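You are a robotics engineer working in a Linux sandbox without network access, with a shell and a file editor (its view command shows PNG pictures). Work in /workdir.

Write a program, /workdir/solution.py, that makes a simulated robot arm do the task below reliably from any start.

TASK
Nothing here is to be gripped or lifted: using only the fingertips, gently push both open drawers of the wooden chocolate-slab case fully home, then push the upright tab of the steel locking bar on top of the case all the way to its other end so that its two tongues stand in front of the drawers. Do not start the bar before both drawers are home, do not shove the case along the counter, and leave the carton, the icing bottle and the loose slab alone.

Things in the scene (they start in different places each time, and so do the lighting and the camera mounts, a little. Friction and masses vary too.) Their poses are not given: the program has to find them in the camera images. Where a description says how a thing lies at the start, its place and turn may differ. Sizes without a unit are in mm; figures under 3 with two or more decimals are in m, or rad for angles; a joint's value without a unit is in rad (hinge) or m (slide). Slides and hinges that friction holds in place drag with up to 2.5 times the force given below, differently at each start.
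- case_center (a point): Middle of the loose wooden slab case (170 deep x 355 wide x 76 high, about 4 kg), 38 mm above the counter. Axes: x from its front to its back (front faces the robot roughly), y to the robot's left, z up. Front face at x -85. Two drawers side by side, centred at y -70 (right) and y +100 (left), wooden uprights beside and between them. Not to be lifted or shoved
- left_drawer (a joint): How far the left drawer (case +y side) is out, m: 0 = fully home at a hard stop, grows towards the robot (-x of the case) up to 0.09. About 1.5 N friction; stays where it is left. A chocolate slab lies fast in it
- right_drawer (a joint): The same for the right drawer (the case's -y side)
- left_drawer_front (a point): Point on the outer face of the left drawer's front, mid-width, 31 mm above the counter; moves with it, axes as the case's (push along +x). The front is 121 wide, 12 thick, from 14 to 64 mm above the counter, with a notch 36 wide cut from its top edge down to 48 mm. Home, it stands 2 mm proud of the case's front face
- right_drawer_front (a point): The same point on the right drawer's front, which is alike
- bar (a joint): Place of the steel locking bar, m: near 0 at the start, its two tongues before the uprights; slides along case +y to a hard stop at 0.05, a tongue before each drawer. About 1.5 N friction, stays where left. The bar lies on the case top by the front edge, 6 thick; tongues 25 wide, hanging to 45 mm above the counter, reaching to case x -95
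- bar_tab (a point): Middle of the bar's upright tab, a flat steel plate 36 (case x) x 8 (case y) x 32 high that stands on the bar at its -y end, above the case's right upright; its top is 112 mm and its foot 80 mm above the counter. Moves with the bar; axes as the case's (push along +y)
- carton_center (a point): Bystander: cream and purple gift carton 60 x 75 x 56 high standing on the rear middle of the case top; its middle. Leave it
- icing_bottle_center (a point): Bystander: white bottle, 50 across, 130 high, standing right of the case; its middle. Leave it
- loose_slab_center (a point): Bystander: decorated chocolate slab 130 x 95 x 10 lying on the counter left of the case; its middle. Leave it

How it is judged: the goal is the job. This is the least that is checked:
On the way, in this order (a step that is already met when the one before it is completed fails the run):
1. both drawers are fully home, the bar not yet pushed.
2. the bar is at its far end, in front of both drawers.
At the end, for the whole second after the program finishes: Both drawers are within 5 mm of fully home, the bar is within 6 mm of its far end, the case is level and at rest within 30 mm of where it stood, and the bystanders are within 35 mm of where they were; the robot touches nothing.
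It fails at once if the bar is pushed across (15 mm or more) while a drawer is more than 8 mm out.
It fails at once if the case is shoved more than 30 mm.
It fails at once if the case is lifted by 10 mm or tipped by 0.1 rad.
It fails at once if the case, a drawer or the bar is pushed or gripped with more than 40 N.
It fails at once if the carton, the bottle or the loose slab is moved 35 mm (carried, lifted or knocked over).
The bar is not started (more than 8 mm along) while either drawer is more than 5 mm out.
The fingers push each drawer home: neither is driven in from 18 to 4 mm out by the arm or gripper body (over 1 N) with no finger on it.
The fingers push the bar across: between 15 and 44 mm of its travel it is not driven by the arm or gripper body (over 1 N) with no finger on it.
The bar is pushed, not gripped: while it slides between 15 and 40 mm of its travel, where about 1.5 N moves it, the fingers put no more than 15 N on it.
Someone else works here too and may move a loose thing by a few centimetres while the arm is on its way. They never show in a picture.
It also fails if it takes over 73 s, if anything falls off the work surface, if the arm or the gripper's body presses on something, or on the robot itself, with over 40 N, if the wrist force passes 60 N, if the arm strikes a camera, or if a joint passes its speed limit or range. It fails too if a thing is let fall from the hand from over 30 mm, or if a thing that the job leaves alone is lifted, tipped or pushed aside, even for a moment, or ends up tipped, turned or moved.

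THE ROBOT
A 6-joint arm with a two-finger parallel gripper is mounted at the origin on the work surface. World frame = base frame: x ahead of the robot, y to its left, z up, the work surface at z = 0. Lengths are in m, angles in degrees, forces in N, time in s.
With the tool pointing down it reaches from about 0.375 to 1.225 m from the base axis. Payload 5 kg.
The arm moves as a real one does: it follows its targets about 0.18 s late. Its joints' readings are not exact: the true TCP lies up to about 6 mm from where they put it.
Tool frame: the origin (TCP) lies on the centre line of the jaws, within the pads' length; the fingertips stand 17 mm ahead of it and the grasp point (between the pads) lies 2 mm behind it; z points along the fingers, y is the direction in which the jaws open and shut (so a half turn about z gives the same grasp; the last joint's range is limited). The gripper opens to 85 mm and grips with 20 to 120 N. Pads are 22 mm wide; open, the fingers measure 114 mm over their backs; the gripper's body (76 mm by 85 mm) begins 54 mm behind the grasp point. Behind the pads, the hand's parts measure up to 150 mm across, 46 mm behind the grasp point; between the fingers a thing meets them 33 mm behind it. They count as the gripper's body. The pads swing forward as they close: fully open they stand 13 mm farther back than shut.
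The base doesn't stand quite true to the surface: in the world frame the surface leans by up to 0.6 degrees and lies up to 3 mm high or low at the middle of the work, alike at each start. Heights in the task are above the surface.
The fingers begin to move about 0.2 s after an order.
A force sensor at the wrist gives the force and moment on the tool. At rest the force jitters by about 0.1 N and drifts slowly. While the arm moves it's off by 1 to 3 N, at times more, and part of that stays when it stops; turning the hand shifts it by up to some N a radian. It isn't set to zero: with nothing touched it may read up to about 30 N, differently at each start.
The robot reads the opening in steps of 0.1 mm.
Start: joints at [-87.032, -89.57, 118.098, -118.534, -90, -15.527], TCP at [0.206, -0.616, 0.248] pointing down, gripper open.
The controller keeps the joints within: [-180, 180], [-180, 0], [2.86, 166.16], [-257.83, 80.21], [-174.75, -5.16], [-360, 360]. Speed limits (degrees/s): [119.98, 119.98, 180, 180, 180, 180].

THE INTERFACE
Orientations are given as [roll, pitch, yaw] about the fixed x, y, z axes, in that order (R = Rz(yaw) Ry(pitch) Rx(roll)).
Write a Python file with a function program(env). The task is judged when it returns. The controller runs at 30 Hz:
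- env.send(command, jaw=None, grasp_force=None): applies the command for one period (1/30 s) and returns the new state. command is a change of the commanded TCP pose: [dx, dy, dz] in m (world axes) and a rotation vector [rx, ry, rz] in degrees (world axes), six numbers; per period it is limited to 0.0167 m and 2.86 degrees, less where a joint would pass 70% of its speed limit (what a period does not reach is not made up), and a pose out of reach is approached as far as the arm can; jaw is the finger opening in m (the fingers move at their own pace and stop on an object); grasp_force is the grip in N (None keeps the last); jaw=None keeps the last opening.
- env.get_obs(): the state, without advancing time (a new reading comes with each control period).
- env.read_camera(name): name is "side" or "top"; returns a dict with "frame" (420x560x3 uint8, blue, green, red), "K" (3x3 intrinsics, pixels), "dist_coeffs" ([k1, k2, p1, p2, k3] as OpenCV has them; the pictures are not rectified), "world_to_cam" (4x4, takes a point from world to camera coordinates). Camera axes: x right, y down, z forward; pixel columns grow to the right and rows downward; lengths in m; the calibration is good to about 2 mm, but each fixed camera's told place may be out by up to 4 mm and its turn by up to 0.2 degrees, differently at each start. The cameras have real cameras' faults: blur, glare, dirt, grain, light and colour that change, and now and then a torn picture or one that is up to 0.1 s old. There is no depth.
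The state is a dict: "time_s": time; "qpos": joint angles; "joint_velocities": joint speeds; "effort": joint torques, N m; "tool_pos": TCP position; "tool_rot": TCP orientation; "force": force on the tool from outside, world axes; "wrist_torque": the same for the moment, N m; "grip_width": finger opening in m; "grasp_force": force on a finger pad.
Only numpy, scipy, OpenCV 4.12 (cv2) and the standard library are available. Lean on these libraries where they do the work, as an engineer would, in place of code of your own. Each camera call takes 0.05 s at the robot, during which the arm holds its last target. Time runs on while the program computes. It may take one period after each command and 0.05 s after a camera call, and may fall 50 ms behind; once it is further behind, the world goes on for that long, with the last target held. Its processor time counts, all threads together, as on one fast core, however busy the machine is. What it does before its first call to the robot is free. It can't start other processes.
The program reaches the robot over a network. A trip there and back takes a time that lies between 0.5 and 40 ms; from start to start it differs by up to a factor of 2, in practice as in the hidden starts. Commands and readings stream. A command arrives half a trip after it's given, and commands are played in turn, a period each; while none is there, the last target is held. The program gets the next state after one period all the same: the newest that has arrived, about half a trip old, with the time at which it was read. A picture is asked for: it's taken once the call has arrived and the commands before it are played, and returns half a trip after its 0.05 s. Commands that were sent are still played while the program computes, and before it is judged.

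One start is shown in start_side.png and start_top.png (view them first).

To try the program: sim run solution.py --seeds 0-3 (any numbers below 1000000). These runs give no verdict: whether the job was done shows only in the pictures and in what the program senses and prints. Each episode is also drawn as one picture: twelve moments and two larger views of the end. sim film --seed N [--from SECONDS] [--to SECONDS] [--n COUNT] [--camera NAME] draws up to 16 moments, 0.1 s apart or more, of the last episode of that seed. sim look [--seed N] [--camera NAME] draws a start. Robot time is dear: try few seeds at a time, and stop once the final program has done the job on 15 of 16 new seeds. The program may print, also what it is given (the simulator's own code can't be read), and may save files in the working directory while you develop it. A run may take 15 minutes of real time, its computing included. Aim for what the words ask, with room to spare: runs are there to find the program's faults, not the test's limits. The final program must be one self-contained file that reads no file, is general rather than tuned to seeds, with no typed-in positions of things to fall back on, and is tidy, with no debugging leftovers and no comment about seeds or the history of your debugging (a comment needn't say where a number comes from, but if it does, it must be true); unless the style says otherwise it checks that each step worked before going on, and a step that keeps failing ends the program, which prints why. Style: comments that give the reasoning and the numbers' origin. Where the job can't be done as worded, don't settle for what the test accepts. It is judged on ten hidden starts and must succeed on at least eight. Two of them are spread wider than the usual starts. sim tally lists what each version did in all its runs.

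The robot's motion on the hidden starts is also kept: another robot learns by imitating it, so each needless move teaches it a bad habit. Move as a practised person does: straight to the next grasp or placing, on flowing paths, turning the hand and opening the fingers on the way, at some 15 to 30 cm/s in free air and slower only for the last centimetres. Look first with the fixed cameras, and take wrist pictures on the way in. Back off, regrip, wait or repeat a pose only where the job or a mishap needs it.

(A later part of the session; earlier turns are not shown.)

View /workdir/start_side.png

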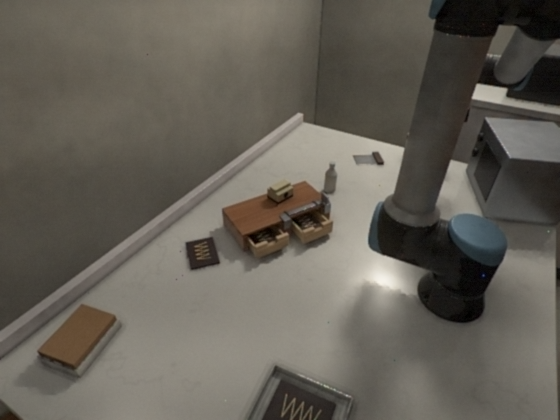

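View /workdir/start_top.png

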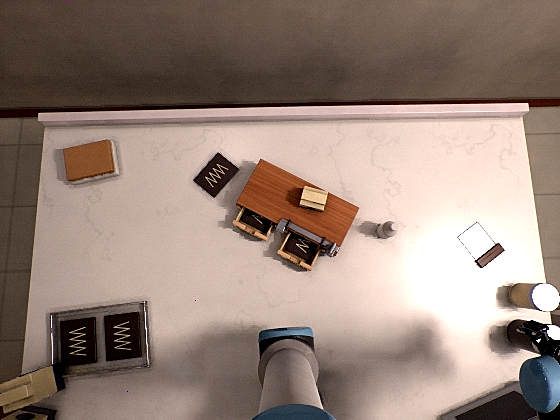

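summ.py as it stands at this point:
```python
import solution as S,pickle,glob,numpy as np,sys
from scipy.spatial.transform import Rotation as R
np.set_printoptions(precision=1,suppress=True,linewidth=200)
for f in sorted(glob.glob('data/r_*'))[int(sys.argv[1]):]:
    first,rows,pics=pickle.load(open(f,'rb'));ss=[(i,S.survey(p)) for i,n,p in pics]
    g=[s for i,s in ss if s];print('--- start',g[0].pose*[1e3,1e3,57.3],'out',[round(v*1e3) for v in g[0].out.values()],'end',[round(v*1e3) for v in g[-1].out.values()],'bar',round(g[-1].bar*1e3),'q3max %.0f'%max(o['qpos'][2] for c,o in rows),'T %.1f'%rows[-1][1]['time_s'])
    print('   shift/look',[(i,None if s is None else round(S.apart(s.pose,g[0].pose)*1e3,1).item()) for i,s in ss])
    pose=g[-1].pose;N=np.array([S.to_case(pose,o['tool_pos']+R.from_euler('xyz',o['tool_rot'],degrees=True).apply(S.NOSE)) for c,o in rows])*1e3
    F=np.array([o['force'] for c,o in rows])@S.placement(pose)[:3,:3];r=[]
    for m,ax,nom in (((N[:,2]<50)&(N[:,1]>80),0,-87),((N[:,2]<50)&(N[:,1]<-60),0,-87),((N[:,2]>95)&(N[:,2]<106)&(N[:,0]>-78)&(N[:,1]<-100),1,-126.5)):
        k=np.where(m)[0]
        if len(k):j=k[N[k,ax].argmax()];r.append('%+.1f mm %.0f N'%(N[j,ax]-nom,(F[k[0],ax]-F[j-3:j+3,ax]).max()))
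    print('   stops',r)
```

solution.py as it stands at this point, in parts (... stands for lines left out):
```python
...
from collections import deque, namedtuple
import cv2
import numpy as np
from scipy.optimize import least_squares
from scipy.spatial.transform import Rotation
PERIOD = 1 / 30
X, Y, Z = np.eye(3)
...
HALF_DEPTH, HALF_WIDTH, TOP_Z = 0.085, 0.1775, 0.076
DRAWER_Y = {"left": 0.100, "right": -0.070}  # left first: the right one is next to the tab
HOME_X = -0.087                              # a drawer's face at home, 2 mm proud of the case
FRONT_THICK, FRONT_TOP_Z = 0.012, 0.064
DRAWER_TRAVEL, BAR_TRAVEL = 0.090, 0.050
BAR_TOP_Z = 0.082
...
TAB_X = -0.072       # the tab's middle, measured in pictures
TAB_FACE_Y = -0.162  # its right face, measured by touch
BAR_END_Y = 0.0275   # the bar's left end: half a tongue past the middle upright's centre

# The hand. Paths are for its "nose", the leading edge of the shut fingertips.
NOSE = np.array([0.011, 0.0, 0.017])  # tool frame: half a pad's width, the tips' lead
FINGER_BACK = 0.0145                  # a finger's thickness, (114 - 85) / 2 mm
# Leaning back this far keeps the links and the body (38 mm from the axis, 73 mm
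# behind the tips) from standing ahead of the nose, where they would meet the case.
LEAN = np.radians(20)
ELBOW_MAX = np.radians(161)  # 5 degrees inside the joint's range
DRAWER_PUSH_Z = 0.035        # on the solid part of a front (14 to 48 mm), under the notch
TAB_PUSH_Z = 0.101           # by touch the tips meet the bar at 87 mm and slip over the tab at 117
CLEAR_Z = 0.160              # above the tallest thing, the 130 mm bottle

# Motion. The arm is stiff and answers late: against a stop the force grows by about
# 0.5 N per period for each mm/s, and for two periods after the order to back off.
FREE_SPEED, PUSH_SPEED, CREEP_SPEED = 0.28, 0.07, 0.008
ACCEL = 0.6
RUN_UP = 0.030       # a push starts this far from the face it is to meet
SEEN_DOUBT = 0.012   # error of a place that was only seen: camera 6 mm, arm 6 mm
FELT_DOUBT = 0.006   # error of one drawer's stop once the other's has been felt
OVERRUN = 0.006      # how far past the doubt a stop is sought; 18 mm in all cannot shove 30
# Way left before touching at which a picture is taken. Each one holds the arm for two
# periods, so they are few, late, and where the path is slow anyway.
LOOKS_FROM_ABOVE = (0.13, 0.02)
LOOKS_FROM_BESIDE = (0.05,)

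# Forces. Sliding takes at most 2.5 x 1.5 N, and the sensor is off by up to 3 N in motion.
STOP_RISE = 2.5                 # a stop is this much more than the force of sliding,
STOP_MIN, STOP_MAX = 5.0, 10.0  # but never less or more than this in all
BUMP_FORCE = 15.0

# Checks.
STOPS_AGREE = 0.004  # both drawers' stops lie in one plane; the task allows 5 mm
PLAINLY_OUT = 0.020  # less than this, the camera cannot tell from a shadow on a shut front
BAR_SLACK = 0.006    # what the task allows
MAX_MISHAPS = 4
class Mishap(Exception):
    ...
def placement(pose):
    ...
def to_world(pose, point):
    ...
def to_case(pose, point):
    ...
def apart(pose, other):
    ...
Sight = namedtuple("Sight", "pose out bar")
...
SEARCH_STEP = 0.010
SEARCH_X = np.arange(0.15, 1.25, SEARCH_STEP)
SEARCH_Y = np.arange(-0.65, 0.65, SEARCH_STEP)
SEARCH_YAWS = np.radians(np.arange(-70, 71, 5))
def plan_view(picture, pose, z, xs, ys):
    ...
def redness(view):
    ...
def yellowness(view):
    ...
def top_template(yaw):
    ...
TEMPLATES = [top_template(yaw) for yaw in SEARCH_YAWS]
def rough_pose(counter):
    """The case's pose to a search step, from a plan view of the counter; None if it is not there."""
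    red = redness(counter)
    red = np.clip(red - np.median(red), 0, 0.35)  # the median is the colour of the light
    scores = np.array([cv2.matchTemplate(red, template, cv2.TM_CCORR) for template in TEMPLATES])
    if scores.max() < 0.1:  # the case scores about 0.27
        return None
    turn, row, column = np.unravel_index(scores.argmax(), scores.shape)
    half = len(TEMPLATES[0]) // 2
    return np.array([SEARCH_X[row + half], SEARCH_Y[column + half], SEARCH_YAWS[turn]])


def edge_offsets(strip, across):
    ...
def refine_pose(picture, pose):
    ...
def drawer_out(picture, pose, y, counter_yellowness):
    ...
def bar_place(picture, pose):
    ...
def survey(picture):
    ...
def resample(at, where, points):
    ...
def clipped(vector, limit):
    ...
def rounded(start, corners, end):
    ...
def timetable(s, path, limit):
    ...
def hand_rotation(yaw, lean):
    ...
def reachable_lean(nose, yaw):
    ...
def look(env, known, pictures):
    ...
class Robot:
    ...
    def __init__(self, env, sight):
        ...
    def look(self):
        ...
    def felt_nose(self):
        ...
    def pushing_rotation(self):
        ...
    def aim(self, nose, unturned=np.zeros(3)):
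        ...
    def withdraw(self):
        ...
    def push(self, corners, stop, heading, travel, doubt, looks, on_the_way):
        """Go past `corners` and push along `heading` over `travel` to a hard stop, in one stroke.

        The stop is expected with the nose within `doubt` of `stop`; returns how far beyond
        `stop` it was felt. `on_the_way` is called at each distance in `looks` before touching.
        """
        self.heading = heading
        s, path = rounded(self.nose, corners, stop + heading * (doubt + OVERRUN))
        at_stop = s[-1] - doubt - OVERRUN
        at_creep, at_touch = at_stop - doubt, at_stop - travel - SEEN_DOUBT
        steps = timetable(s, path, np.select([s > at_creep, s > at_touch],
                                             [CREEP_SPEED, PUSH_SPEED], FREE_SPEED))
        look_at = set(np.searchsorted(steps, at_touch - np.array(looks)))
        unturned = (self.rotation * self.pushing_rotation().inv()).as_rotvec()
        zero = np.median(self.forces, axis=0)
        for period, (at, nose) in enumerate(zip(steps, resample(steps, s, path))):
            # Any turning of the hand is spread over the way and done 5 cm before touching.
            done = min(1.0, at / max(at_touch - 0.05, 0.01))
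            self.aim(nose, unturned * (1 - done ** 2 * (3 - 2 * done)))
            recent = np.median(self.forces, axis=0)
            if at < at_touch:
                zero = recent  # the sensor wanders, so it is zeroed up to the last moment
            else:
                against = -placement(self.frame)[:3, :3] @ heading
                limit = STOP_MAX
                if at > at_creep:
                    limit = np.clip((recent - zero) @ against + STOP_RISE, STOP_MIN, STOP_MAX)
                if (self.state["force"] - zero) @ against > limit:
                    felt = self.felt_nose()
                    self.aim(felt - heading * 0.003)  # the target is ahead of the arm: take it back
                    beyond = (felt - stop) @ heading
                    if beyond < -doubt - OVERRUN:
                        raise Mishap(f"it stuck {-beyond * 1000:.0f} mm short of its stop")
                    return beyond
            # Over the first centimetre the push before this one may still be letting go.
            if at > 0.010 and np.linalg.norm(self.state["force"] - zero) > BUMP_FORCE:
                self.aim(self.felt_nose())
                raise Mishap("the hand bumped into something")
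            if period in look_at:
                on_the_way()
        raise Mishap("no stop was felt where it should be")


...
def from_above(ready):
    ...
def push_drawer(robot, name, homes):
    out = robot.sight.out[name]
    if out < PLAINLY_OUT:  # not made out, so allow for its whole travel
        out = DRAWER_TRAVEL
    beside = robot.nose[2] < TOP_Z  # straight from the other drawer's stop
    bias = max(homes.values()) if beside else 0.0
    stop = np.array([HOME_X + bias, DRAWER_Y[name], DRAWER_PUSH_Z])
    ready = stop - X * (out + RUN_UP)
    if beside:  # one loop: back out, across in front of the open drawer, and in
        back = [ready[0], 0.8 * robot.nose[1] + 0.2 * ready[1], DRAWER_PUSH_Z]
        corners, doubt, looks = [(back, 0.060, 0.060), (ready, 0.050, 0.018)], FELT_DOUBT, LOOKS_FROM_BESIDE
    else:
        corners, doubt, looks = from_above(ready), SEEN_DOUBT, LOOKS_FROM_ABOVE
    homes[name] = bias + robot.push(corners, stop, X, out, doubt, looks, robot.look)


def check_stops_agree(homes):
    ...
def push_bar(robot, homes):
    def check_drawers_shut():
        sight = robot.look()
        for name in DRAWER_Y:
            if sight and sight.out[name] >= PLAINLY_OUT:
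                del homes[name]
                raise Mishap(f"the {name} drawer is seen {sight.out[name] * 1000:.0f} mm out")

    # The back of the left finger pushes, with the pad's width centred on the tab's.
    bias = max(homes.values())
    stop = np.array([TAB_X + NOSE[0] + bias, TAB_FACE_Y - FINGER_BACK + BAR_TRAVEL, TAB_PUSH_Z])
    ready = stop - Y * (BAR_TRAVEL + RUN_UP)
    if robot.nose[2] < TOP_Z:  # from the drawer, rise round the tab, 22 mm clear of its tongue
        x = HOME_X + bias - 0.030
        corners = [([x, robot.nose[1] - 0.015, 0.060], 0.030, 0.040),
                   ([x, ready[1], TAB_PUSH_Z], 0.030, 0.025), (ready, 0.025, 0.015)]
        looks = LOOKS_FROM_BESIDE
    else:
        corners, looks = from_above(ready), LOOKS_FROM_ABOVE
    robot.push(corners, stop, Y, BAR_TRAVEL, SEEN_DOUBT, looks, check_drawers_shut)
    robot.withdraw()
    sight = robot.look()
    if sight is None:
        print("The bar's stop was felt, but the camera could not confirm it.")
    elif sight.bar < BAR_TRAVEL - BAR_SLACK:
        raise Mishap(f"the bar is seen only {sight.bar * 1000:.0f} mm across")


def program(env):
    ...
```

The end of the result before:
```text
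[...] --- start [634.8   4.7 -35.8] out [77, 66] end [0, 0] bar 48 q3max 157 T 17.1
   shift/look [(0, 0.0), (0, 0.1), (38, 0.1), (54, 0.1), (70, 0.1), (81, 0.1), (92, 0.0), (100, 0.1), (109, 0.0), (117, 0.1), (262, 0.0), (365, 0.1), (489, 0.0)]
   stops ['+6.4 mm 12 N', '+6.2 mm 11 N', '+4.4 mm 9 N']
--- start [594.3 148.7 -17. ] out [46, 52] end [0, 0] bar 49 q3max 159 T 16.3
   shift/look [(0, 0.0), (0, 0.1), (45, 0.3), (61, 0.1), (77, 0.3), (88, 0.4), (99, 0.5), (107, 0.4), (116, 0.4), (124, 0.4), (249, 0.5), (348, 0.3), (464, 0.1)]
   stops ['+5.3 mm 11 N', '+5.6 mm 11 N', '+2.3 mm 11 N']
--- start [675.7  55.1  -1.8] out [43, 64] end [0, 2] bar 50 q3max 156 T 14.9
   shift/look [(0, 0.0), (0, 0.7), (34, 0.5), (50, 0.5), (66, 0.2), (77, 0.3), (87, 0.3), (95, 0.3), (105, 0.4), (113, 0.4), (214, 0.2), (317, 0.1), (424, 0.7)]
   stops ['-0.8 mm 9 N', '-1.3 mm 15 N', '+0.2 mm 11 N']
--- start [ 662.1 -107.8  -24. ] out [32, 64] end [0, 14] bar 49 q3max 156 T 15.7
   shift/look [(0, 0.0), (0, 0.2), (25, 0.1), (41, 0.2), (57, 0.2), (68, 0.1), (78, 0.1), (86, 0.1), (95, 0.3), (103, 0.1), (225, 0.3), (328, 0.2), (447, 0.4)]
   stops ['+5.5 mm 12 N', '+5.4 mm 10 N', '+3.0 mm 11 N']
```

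```bash
cd /workdir; cat > ba.py <<'E'
import solution as S,pickle,glob,numpy as np,cv2,sys
T=[]
for f in sorted(glob.glob('data/r_*'))[int(sys.argv[1]):]:
    first,rows,pics=pickle.load(open(f,'rb'));pose=S.survey(pics[0][2]).pose;r=[]
    for i,n,p in (pics[0],pics[-1]):
        v=S.plan_view(p,pose,.064,np.arange(.14,-.19,-.0016),np.arange(.42,-.38,-.0016));r.append(np.clip(v*170/np.percentile(v,70),0,255).astype(np.uint8))
    T.append(np.hstack(r))
if len(T)%2:T.append(T[0]*0)
cv2.imwrite('/tmp/a.png',np.vstack([np.hstack(T[i:i+2]) for i in range(0,len(T),2)]))
E
python3 ba.py -9; sim tally
```

View /tmp/a.png

```text
version 1, grab.py: 2 runs, on seeds 0-1; peak wrist force 0 N, highest fall 0 mm, largest shift of a thing to be left alone 0 mm
version 2, grab.py: 18 runs, on seeds 2-19; peak wrist force 0 N, highest fall 0 mm, largest shift of a thing to be left alone 0 mm
version 3, dev.py: 1 runs, on seeds 2; peak wrist force 21 N, highest fall 0 mm, largest shift of a thing to be left alone 0 mm
version 4, dev.py: 3 runs, on seeds 0-2; peak wrist force 17 N, highest fall 0 mm, largest shift of a thing to be left alone 0 mm
version 5, probe.py: 2 runs, on seeds 3-4; peak wrist force 15 N, highest fall 0 mm, largest shift of a thing to be left alone 0 mm
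version 6, dev.py: 6 runs, on seeds 5-10; peak wrist force 17 N, highest fall 0 mm, largest shift of a thing to be left alone 0 mm
The program as it stands hasn't run.
```

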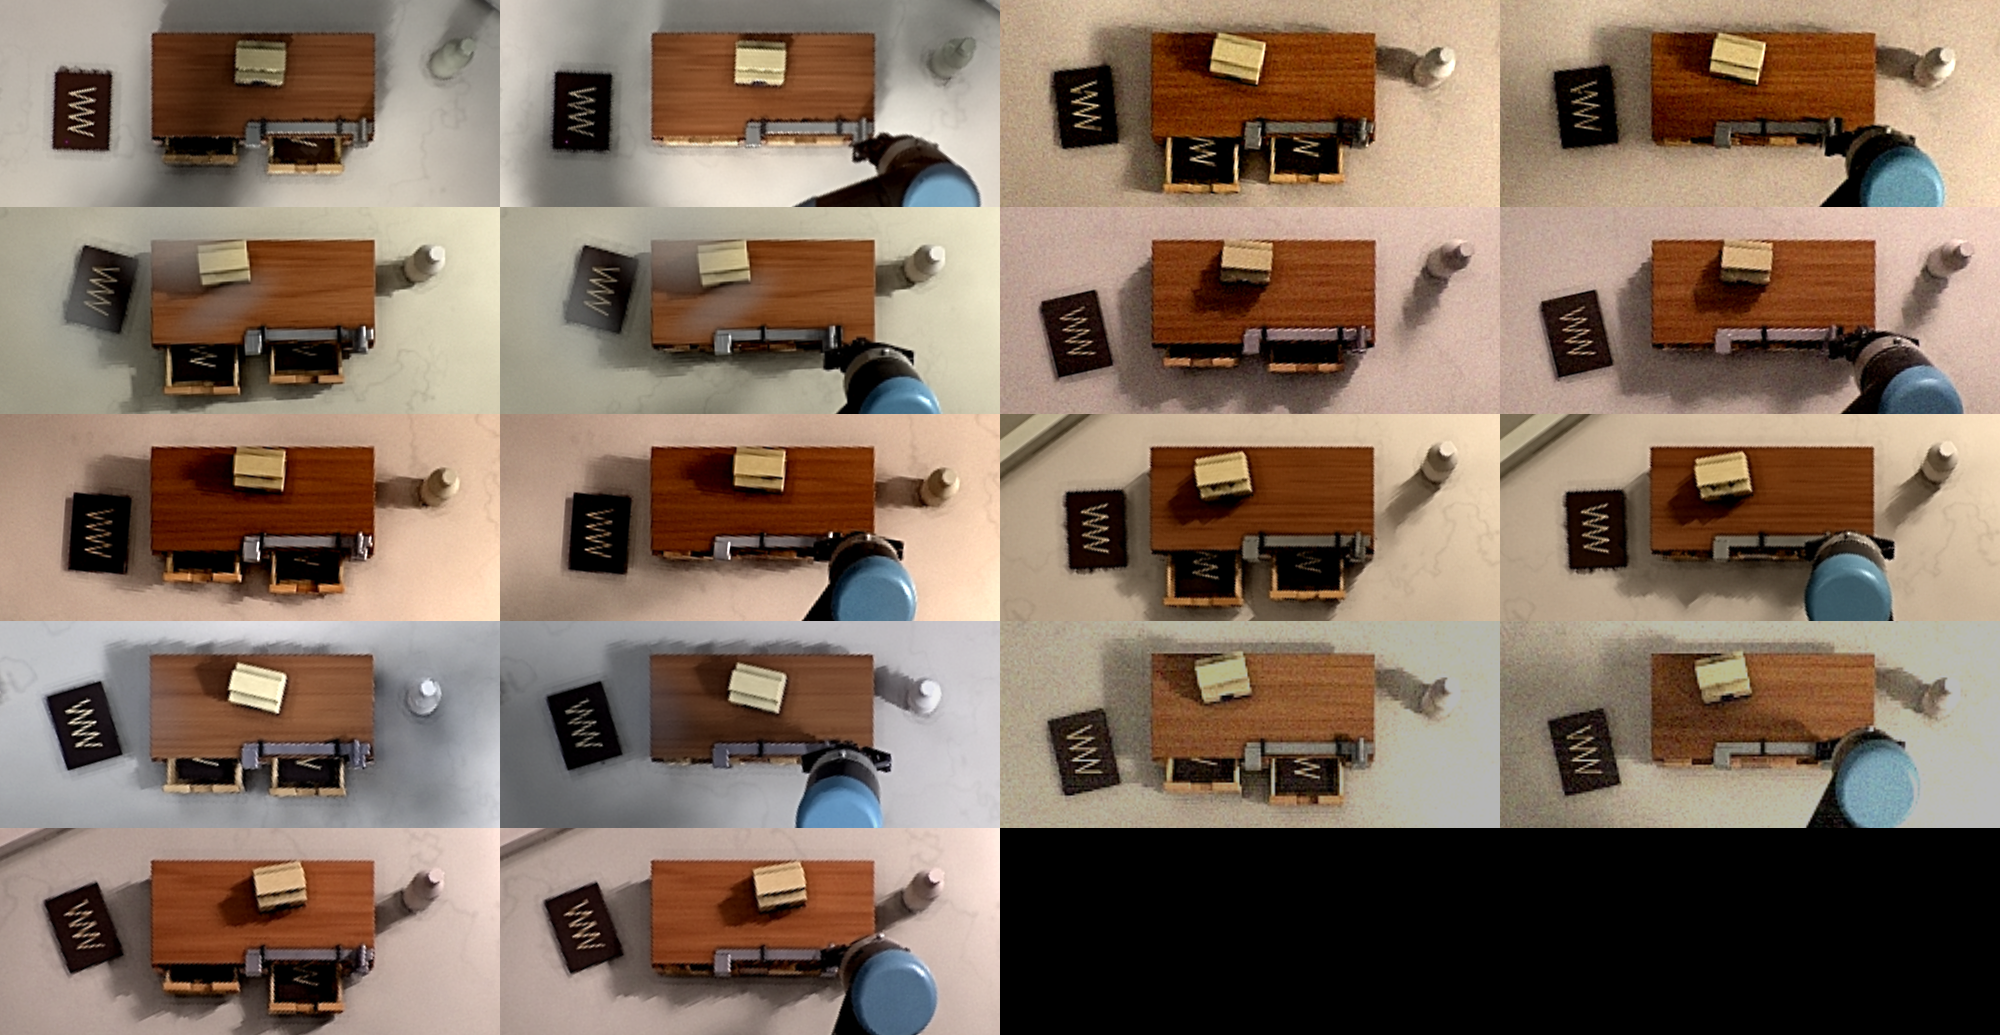

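```bash
cd /workdir; python3 - <<'E'
s=open('solution.py').read()
def rep(a,b):
    global s
    assert s.count(a)==1,a
    s=s.replace(a,b)
rep('''# Way left before touching at which a picture is taken. Each one holds the arm for two
# periods, so they are few, late, and where the path is slow anyway.
LOOKS_FROM_ABOVE = (0.13, 0.02)
LOOKS_FROM_BESIDE = (0.05,)
''','''USUAL_BIAS = 0.003   # by touch, the drawers' stops lie on average this far beyond where they are seen

# The case may be moved meanwhile, so pictures are taken with this much way left to go.
# Each holds the arm for two periods, so they are few, late, and where the path is slow.
LOOK_HIGH = 0.080    # coming down, while the tips are still above the case
LOOK_LOW = 0.015     # in the last bend before a drawer
LOOK_TAB = 0.050     # rounding the tab, where the hand has left the drawers' fronts
''')
rep("bias = max(homes.values()) if beside else 0.0","bias = max(homes.values()) if beside else USUAL_BIAS")
rep("FELT_DOUBT, LOOKS_FROM_BESIDE","FELT_DOUBT, [LOOK_LOW]")
rep("SEEN_DOUBT, LOOKS_FROM_ABOVE","SEEN_DOUBT, [LOOK_HIGH, LOOK_LOW]")
rep("looks = LOOKS_FROM_BESIDE","looks = [LOOK_TAB]")
rep("from_above(ready), LOOKS_FROM_ABOVE","from_above(ready), [LOOK_HIGH]")
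rep('''            self.aim(nose, unturned * (1 - done ** 2 * (3 - 2 * done)))
''','''            turn_left = unturned * (1 - done ** 2 * (3 - 2 * done))
            self.aim(nose, turn_left)
''')
rep('''                on_the_way()
''','''                on_the_way()
                while apart(self.sight.pose, self.frame) > 0.008:  # it has been moved: follow it first
                    self.aim(nose, turn_left)
''')
open('solution.py','w').write(s)
E
cat > fake2.py <<'E'
import solution as S,numpy as np,sys,io,contextlib
from scipy.spatial.transform import Rotation as R
def ik(p,r):
    z=r.apply([0,0,1]);w=p-z*.272;rad=np.hypot(*w[:2]);q1=np.arctan2(w[1],w[0])-np.arcsin(.17415/rad);n=np.array([-np.sin(q1),np.cos(q1),0]);u=np.cross(n,z);u/=np.linalg.norm(u)
    v=w+.11985*u-.17415*n-[0,0,.1807];q3=np.arccos((v@v-.6127**2-.57155**2)/(2*.6127*.57155))
    q2=-np.arctan2(v[2],v@[np.cos(q1),np.sin(q1),0])-np.arctan2(.57155*np.sin(q3),.6127+.57155*np.cos(q3));return np.degrees([q1,q2,q3])
class Env:
    def __init__(s,seed,move):
        g=s.g=np.random.default_rng(seed);s.pose=np.array([g.uniform(.51,.78),g.uniform(-.25,.25),g.uniform(-.85,.85)]);s.out=dict(left=g.uniform(.02,.09),right=g.uniform(.02,.09));s.bar=0.
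        s.err=np.array([*g.normal([-.003,0],.003),0]);s.p=np.array([.2062,-.6164,.2483]);s.r=R.from_euler('xyz',[180,0,-71.5],degrees=True);s.a=s.b=s.p+s.r.apply(S.NOSE);s.hist=[s.a]*2
        s.t=0;s.tm=g.uniform(.5,3.6) if move else 1e9;s.q=[];s.bad=set();s.f=np.zeros(3);s.fmax=0;s.n=S.to_case(s.pose,s.b);s.p0=s.pose.copy();s.lean=20;s.clip=0
    def tick(s):
        s.t+=1/30;s.hist.append(s.p+s.r.apply(S.NOSE));s.a=s.a+(s.hist[-2]-s.a)*.35;s.b=s.b+(s.a-s.b)*.35
        if s.t>s.tm and s.n[2]>.13:
            a=s.g.uniform(0,6.3);s.pose=s.pose+[.04*np.cos(a),.04*np.sin(a),s.g.uniform(-.15,.15)];s.pose[0]=max(s.pose[0],.5);s.tm=1e9
        o=s.n;n=s.n=S.to_case(s.pose,s.b);f=np.zeros(3)
        for k,y in S.DRAWER_Y.items():
            if abs(n[1]-y)<.075 and n[2]<.071 and n[0]>-.087-s.out[k]:
                if abs(n[1]-y)>.03 or n[2]>.046:s.bad.add('hit '+k)
                s.out[k]=max(0,-.087-n[0]);f[0]=-3-max(0,n[0]+.087)*1.4e4
                if s.out[k]==0:s.lean=min(s.lean,-s.r.as_euler('xyz',degrees=True)[1])
        if n[0]>-.095 and n[0]<.11 and abs(n[1])<.192 and .05<n[2]<.088:s.bad.add('hit case')
        if -.09<n[0]<-.032 and .088<n[2]<.118 and -.1765+s.bar<n[1]<-.14+s.bar:
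            if n[1]-(-.1765+s.bar)>.004 or n[0]<-.08:s.bad.add('hit tab')
            s.bar=min(.05,n[1]+.1765);f[1]=-3-max(0,n[1]+.1265)*1.4e4
        s.f=S.placement(s.pose)[:3,:3]@f;s.fmax=max(s.fmax,np.linalg.norm(f))
    def get_obs(s):return dict(tool_pos=s.b-s.r.apply(S.NOSE),tool_rot=s.r.as_euler('xyz',degrees=True),force=s.f+s.g.normal(0,.3,3))
    def send(s,c,**k):s.p=s.p+c[:3];s.r=R.from_rotvec(c[3:],degrees=True)*s.r;s.q.append(ik(s.p,s.r));s.tick();return s.get_obs()
    def read_camera(s,n):s.tick();s.tick();return S.Sight(s.pose+s.err,dict(s.out),s.bar)
S.survey=lambda p:p
for move in (0,1):
  ok=0
  for seed in range(100):
    e=Env(seed,move);b=io.StringIO()
    try:
        with contextlib.redirect_stdout(b):S.program(e)
    except Exception as x:print(seed,e.p0,repr(x));continue
    q=np.array(e.q);sp=np.abs(np.diff(q,axis=0)).max(0)*30/[120,120,180]
    good=not e.bad and e.bar==.05 and not any(e.out.values()) and b.getvalue().startswith('Done') and sp.max()<.68 and q[:,2].max()<165 and e.fmax<25 and e.lean>15
    ok+=good
    if not good:print(seed,e.p0.round(2),e.pose.round(2),e.bad,sp.round(2),'q3',q[:,2].max().round(),'F',round(e.fmax),'lean',round(e.lean),repr(b.getvalue()[:70]),round(e.t,1))
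  print('move',move,'clean',ok)
E
python3 fake2.py
```

```text
53 [ 0.51  0.11 -0.29] [ 0.51  0.11 -0.29] set() [0.69 0.5  0.14] q3 161.0 F 11 lean 15 'Done: both drawers are home and the bar is across.\n' 14.4
move 0 clean 99
32 [ 0.55  0.04 -0.21] [ 0.52  0.01 -0.35] set() [0.52 0.47 0.13] q3 161.0 F 11 lean 14 'Done: both drawers are home and the bar is across.\n' 15.8
34 [ 0.51  0.19 -0.44] [ 0.5   0.15 -0.35] set() [0.72 0.68 0.14] q3 161.0 F 11 lean 16 'Done: both drawers are home and the bar is across.\n' 16.0
53 [ 0.51  0.11 -0.29] [ 0.55  0.13 -0.26] set() [0.69 0.44 0.14] q3 161.0 F 13 lean 20 'Done: both drawers are home and the bar is across.\n' 14.7
65 [ 0.52  0.01 -0.21] [ 0.5   0.02 -0.08] set() [0.55 0.41 0.14] q3 163.0 F 13 lean 13 'Done: both drawers are home and the bar is across.\n' 16.1
85 [ 0.52 -0.01 -0.06] [ 0.5  -0.03  0.04] set() [0.59 0.55 0.14] q3 163.0 F 13 lean 13 'Done: both drawers are home and the bar is across.\n' 14.9
move 1 clean 95
```

```bash
cd /workdir; python3 - <<'E'
s=open('solution.py').read()
def rep(a,b):
    global s
    assert s.count(a)==1,a
    s=s.replace(a,b)
rep("= 0.28, 0.07, 0.008","= 0.27, 0.07, 0.008")
rep('''# Leaning back this far keeps the links and the body (38 mm from the axis, 73 mm
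# behind the tips) from standing ahead of the nose, where they would meet the case.''','''# Upright, the parts behind the pads would meet the case before a drawer is home. Leaning
# back this far draws even the body (38 mm off the axis, 73 mm behind the tips) level with the nose.''')
rep("camera 6 mm, arm 6 mm","about 6 mm each from camera and arm")
open('solution.py','w').write(s)
E
python3 - <<'E'
import sys;sys.path.insert(0,'/workdir')
import solution as S,pickle,glob,numpy as np,cv2
r=[]
for f in sorted(glob.glob('/workdir/data/g_*')):
    red=S.redness(S.plan_view(pickle.load(open(f,'rb'))['top'][0],np.zeros(3),.076,S.SEARCH_X,S.SEARCH_Y));red=np.clip(red-np.median(red),0,.35)
    r.append(max(cv2.matchTemplate(red,t,cv2.TM_CCORR).max() for t in S.TEMPLATES))
print('template score',min(r),max(r))
E
cat > inj.py <<'E'

_survey=survey; _n=[0]
def survey(p):
    s=_survey(p); _n[0]+=1
    return s._replace(pose=s.pose+[.035,-.02,.08]) if _n[0]<=2 else s   # as if the case were moved after the first look
_pd=push_drawer; _k=[0]
def push_drawer(robot,name,homes):
    _pd(robot,name,homes); _k[0]+=1
    if _k[0]==2: homes['right']-=.007     # as if it had stopped short
_pb=push_bar; _b=[0]
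def push_bar(robot,homes):
    _b[0]+=1
    if _b[0]==1: raise Mishap('injected')
    _pb(robot,homes)
E
cat solution.py inj.py tail.py > dev.py; sim run dev.py --seeds 11; python3 summ.py -1
```

```text
template score 0.2330347 0.28598619
seed 11: ran (25.46 s)
  peaks (forces smoothed over 0.04 s; joint_speed as a share of its limit): {'wrist_N': 14.16, 'joint_speed': 0.44}
  printed:
    While checking the drawers: the right drawer stopped 7 mm before the other.
    While pushing the bar: injected.
    Done: both drawers are home and the bar is across.
seed 11 drawn, picture: /workdir/pics/film_33_11.png
1 run
--- start [576.2  18.8 -23.5] out [60, 51] end [0, 0] bar 49 q3max 161 T 24.1
   shift/look [(0, 0.0), (0, 0.5), (103, 0.1), (103, 0.5), (125, 0.1), (278, 0.2), (368, 0.4), (392, 0.2), (402, 0.1), (551, 0.3), (570, 0.2), (700, 0.6)]
   stops ['+9.5 mm 11 N', '+9.5 mm 10 N', '+3.6 mm 9 N']
```

```bash
cd /workdir; python3 - <<'E'
s=open('solution.py').read()
def rep(a,b):
    global s
    assert s.count(a)==1,a
    s=s.replace(a,b)
rep("how far past the doubt a stop is sought; 18 mm in all cannot shove 30","how far past the doubt a stop is sought before giving up")
rep("USUAL_BIAS = 0.003","USUAL_BIAS = 0.004")
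rep("the case scores about 0.27","the case scores 0.23 to 0.29")
open('solution.py','w').write(s)
E
sim run solution.py --seeds 100-103
```

```text
seed 100: ran (17.5 s)
  peaks (forces smoothed over 0.04 s; joint_speed as a share of its limit): {'wrist_N': 14.35, 'joint_speed': 0.38}
  printed:
    Done: both drawers are home and the bar is across.
seed 101: ran (15.42 s, 0.07 s of it while the program computed)
  peaks (forces smoothed over 0.04 s; joint_speed as a share of its limit): {'wrist_N': 12.99, 'joint_speed': 0.33}
  printed:
    Done: both drawers are home and the bar is across.
seed 102: ran (15.91 s)
  peaks (forces smoothed over 0.04 s; joint_speed as a share of its limit): {'wrist_N': 14.26, 'joint_speed': 0.37}
  printed:
    Done: both drawers are home and the bar is across.
seed 103: ran (14.09 s, 0.06 s of it while the program computed)
  peaks (forces smoothed over 0.04 s; joint_speed as a share of its limit): {'wrist_N': 14.2, 'joint_speed': 0.42}
  printed:
    Done: both drawers are home and the bar is across.
seed 100 drawn, picture: /workdir/pics/film_37_100.png
seed 101 drawn, picture: /workdir/pics/film_37_101.png
seed 102 drawn, picture: /workdir/pics/film_37_102.png
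seed 103 drawn, picture: /workdir/pics/film_37_103.png
4 run
```

View /workdir/pics/film_37_100.png

```bash
cd /workdir; sim run solution.py --seeds 104-109 | grep -v -e drawn -e printed
```

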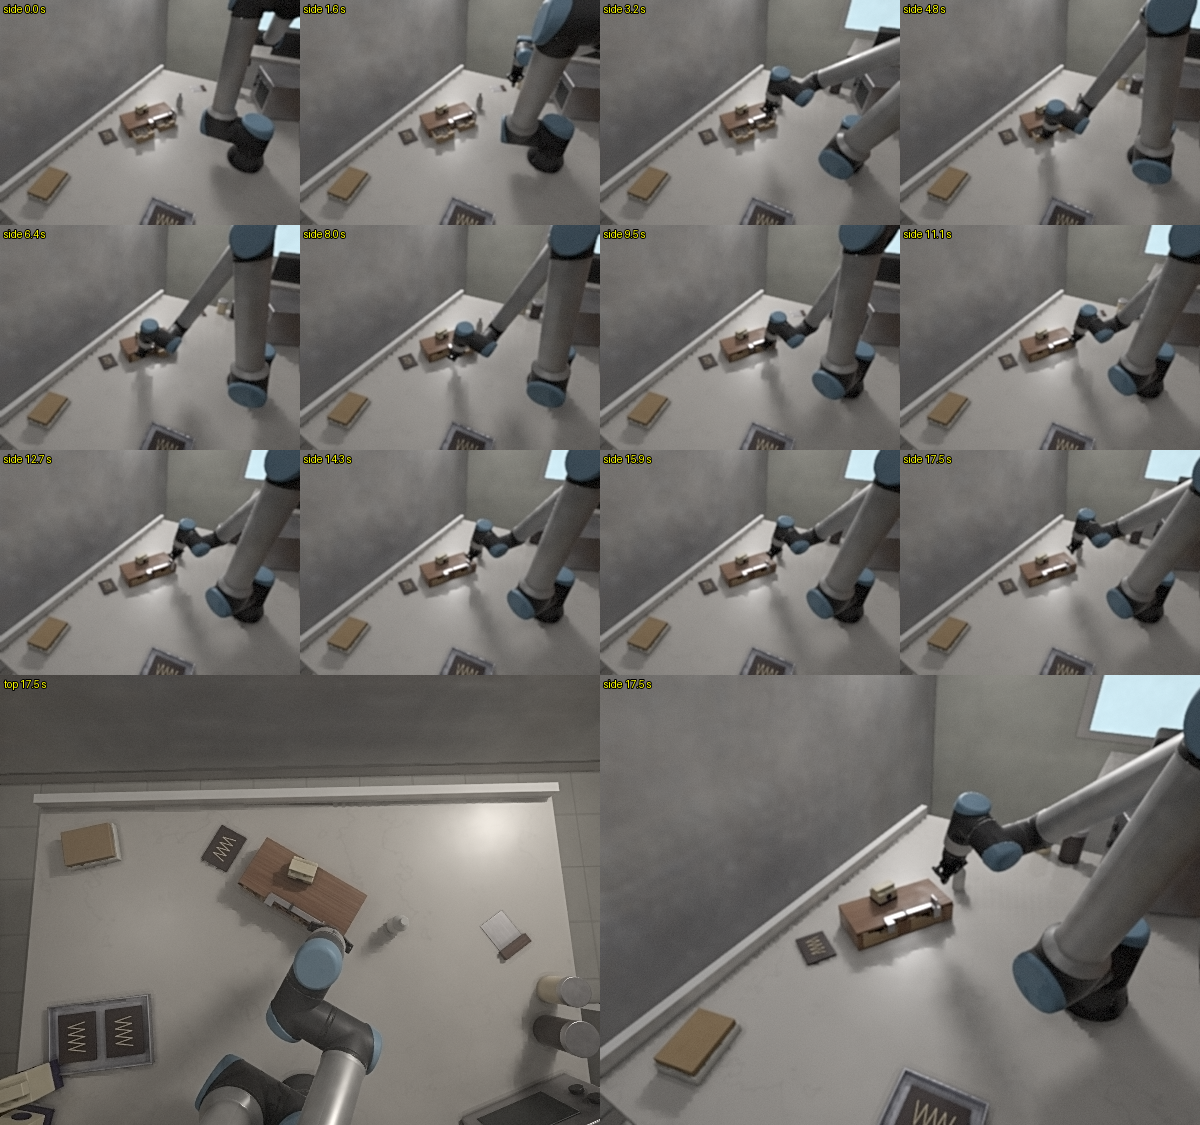

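```text
seed 104: ran (17.05 s, 0.08 s of it while the program computed)
  peaks (forces smoothed over 0.04 s; joint_speed as a share of its limit): {'wrist_N': 14.22, 'joint_speed': 0.42}
    Done: both drawers are home and the bar is across.
seed 105: ran (15.28 s)
  peaks (forces smoothed over 0.04 s; joint_speed as a share of its limit): {'wrist_N': 14.02, 'joint_speed': 0.38}
    Done: both drawers are home and the bar is across.
seed 106: ran (15.97 s)
  peaks (forces smoothed over 0.04 s; joint_speed as a share of its limit): {'wrist_N': 12.19, 'joint_speed': 0.37}
    Done: both drawers are home and the bar is across.
seed 107: ran (16.05 s)
  peaks (forces smoothed over 0.04 s; joint_speed as a share of its limit): {'wrist_N': 13.86, 'joint_speed': 0.47}
    Done: both drawers are home and the bar is across.
seed 108: ran (16.07 s)
  peaks (forces smoothed over 0.04 s; joint_speed as a share of its limit): {'wrist_N': 15.27, 'joint_speed': 0.4}
    Done: both drawers are home and the bar is across.
seed 109: ran (16.82 s)
  peaks (forces smoothed over 0.04 s; joint_speed as a share of its limit): {'wrist_N': 15.47, 'joint_speed': 0.44}
    Done: both drawers are home and the bar is across.
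6 run
```

```bash
cd /workdir; sim run solution.py --seeds 110-115 | grep -v -e drawn -e printed; python3 - <<'E'
import cv2,glob,numpy as np
T=[]
for s in range(100,116):
    im=cv2.imread(glob.glob(f'pics/film_*_{s}.png')[0])
    t=np.hstack([im[810:990,190:420],im[830:1010,770:1000]]).astype(float);t=np.clip(t*150/np.median(t),0,255).astype(np.uint8)
    t=cv2.resize(t,None,fx=1.45,fy=1.45,interpolation=cv2.INTER_CUBIC);cv2.putText(t,str(s),(3,15),0,.5,(0,0,255),2);T.append(t)
T+=[T[0]*0]*2
cv2.imwrite('/tmp/a.png',np.vstack([np.hstack(T[i:i+3]) for i in range(0,18,3)]))
E
sim tally solution.py
```

View /tmp/a.png

```text
seed 110: ran (17.01 s)
  peaks (forces smoothed over 0.04 s; joint_speed as a share of its limit): {'wrist_N': 15.48, 'joint_speed': 0.39}
    Done: both drawers are home and the bar is across.
seed 111: ran (16.47 s)
  peaks (forces smoothed over 0.04 s; joint_speed as a share of its limit): {'wrist_N': 15.63, 'joint_speed': 0.38}
    Done: both drawers are home and the bar is across.
seed 112: ran (16.05 s)
  peaks (forces smoothed over 0.04 s; joint_speed as a share of its limit): {'wrist_N': 14.19, 'joint_speed': 0.4}
    Done: both drawers are home and the bar is across.
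seed 113: ran (15.18 s)
  peaks (forces smoothed over 0.04 s; joint_speed as a share of its limit): {'wrist_N': 12.35, 'joint_speed': 0.36}
    Done: both drawers are home and the bar is across.
seed 114: ran (15.96 s)
  peaks (forces smoothed over 0.04 s; joint_speed as a share of its limit): {'wrist_N': 15.42, 'joint_speed': 0.42}
    Done: both drawers are home and the bar is across.
seed 115: ran (16.38 s)
  peaks (forces smoothed over 0.04 s; joint_speed as a share of its limit): {'wrist_N': 12.33, 'joint_speed': 0.43}
    Done: both drawers are home and the bar is across.
6 run
version 1, grab.py: 2 runs, on seeds 0-1; peak wrist force 0 N, highest fall 0 mm, largest shift of a thing to be left alone 0 mm
version 2, grab.py: 18 runs, on seeds 2-19; peak wrist force 0 N, highest fall 0 mm, largest shift of a thing to be left alone 0 mm
version 3, dev.py: 1 runs, on seeds 2; peak wrist force 21 N, highest fall 0 mm, largest shift of a thing to be left alone 0 mm
version 4, dev.py: 3 runs, on seeds 0-2; peak wrist force 17 N, highest fall 0 mm, largest shift of a thing to be left alone 0 mm
version 5, probe.py: 2 runs, on seeds 3-4; peak wrist force 15 N, highest fall 0 mm, largest shift of a thing to be left alone 0 mm
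version 6, dev.py: 6 runs, on seeds 5-10; peak wrist force 17 N, highest fall 0 mm, largest shift of a thing to be left alone 0 mm
version 7, dev.py: 1 runs, on seeds 11; peak wrist force 14 N, highest fall 0 mm, largest shift of a thing to be left alone 0 mm
version 8, solution.py as it stands: 16 runs, on seeds 100-115; peak wrist force 16 N, highest fall 0 mm, largest shift of a thing to be left alone 0 mm
```

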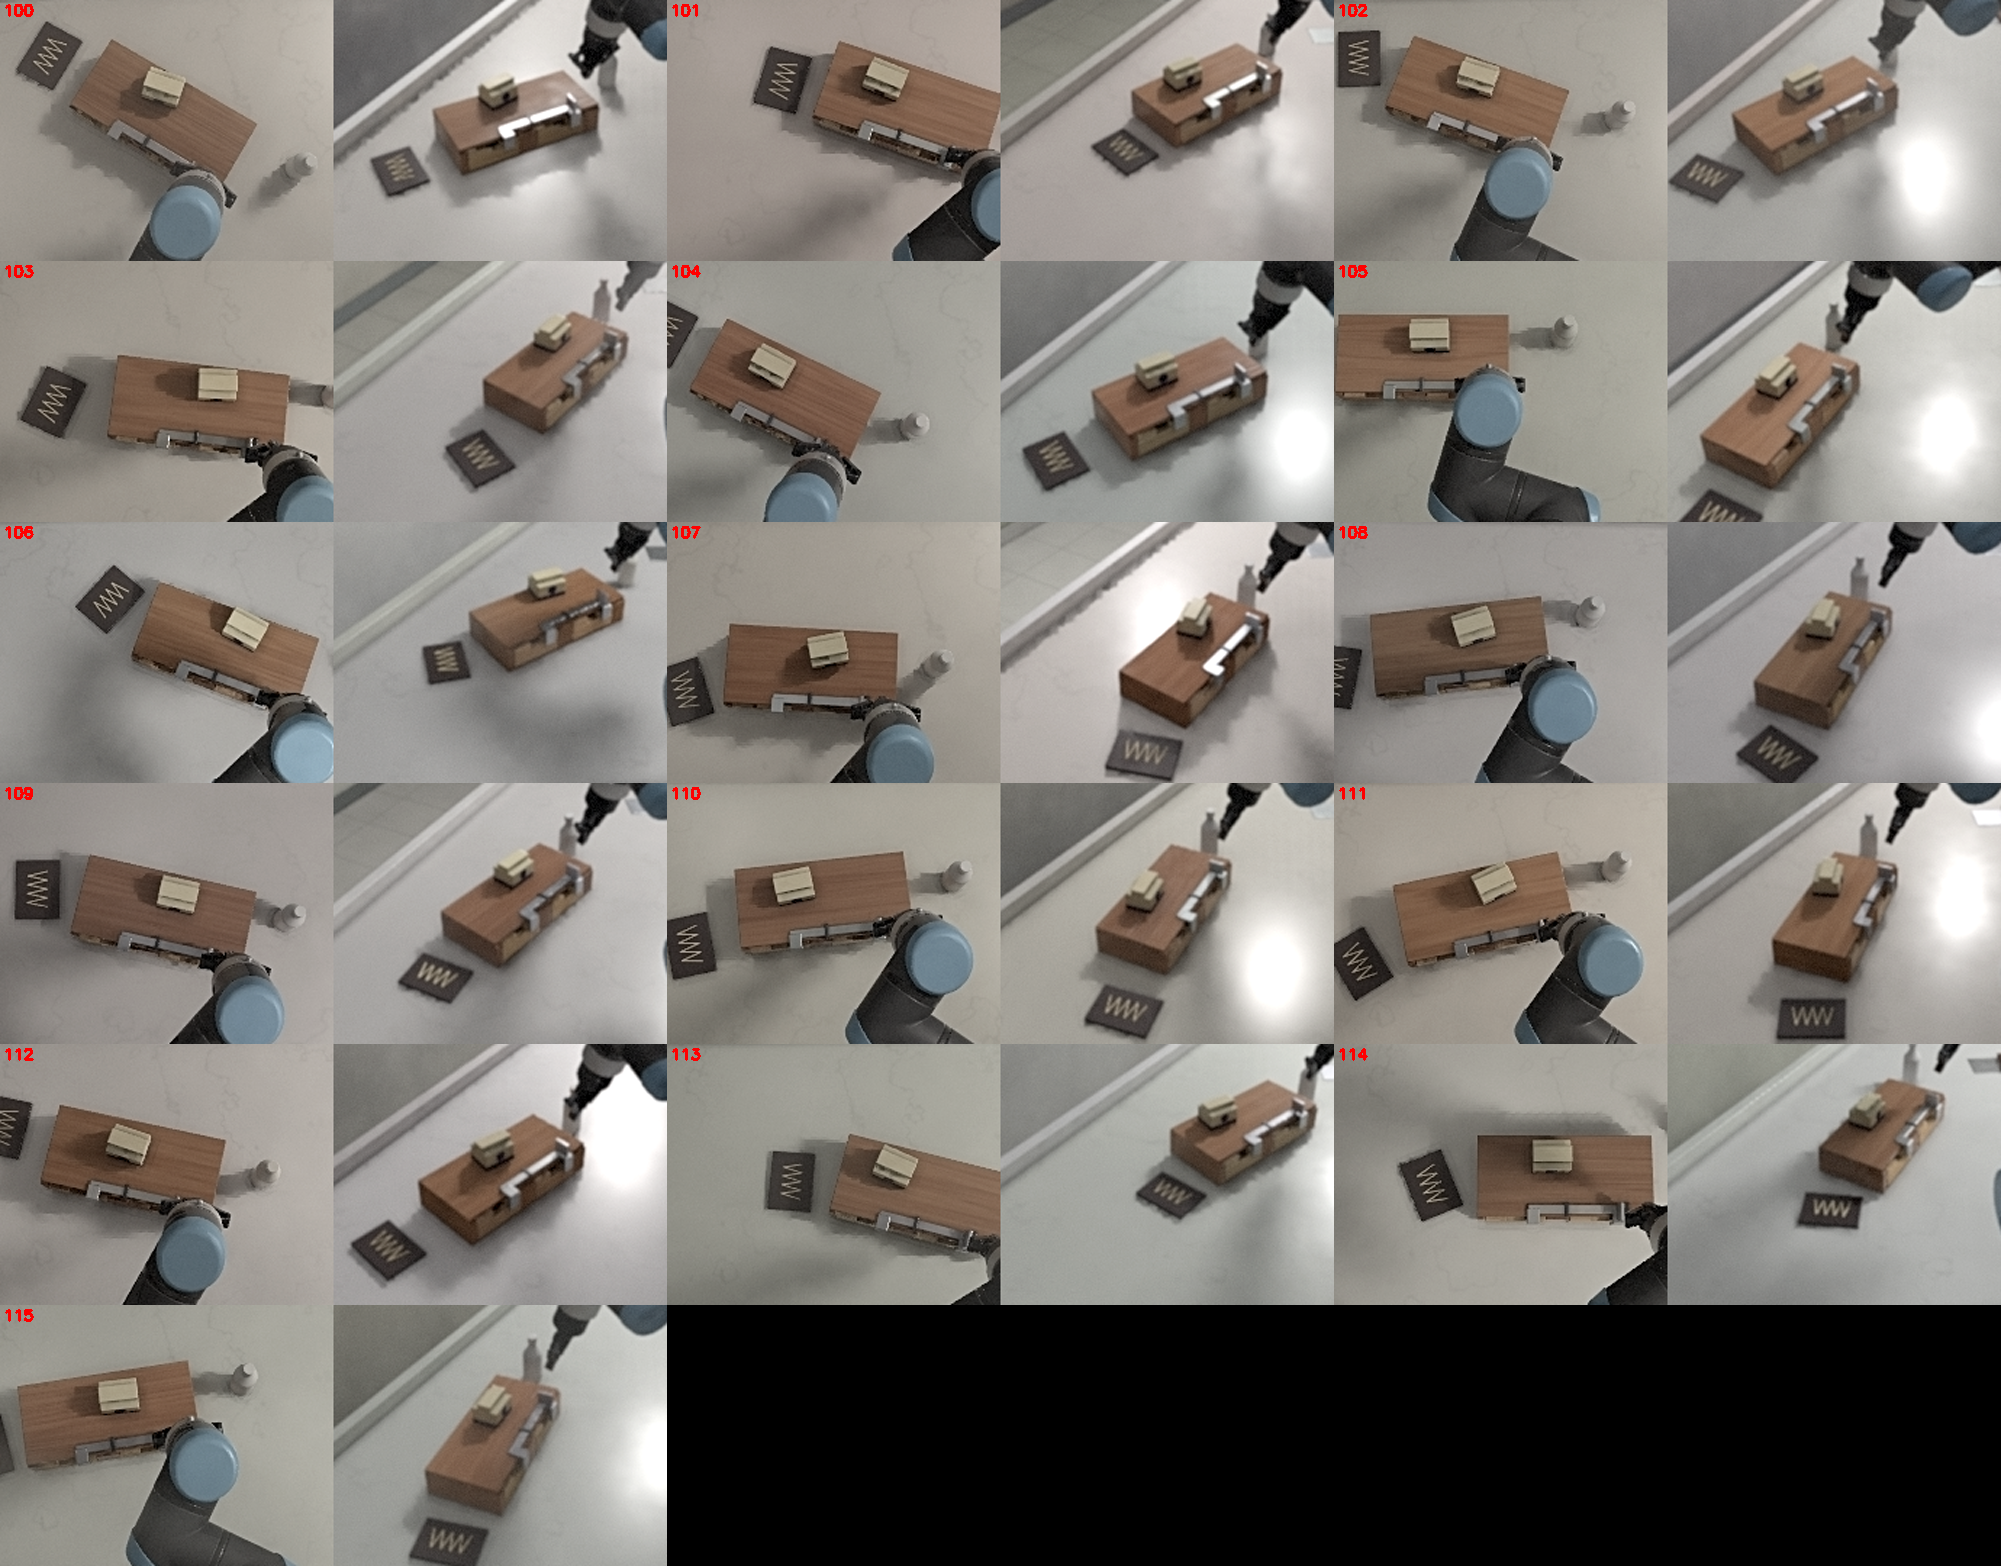

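```bash
cd /workdir; mkdir -p scratch; for f in *.py; do [ $f != solution.py ] && mv $f scratch/; done; mv data scratch/; rm -rf __pycache__; ls; grep -n -i -E 'seed|open\(|pickle|debug' solution.py; wc -l solution.py; sim tally solution.py | tail -1
```

```text
pics
scratch
solution.py
start_side.png
start_top.png
473 solution.py
version 8, solution.py as it stands: 16 runs, on seeds 100-115; peak wrist force 16 N, highest fall 0 mm, largest shift of a thing to be left alone 0 mm
```

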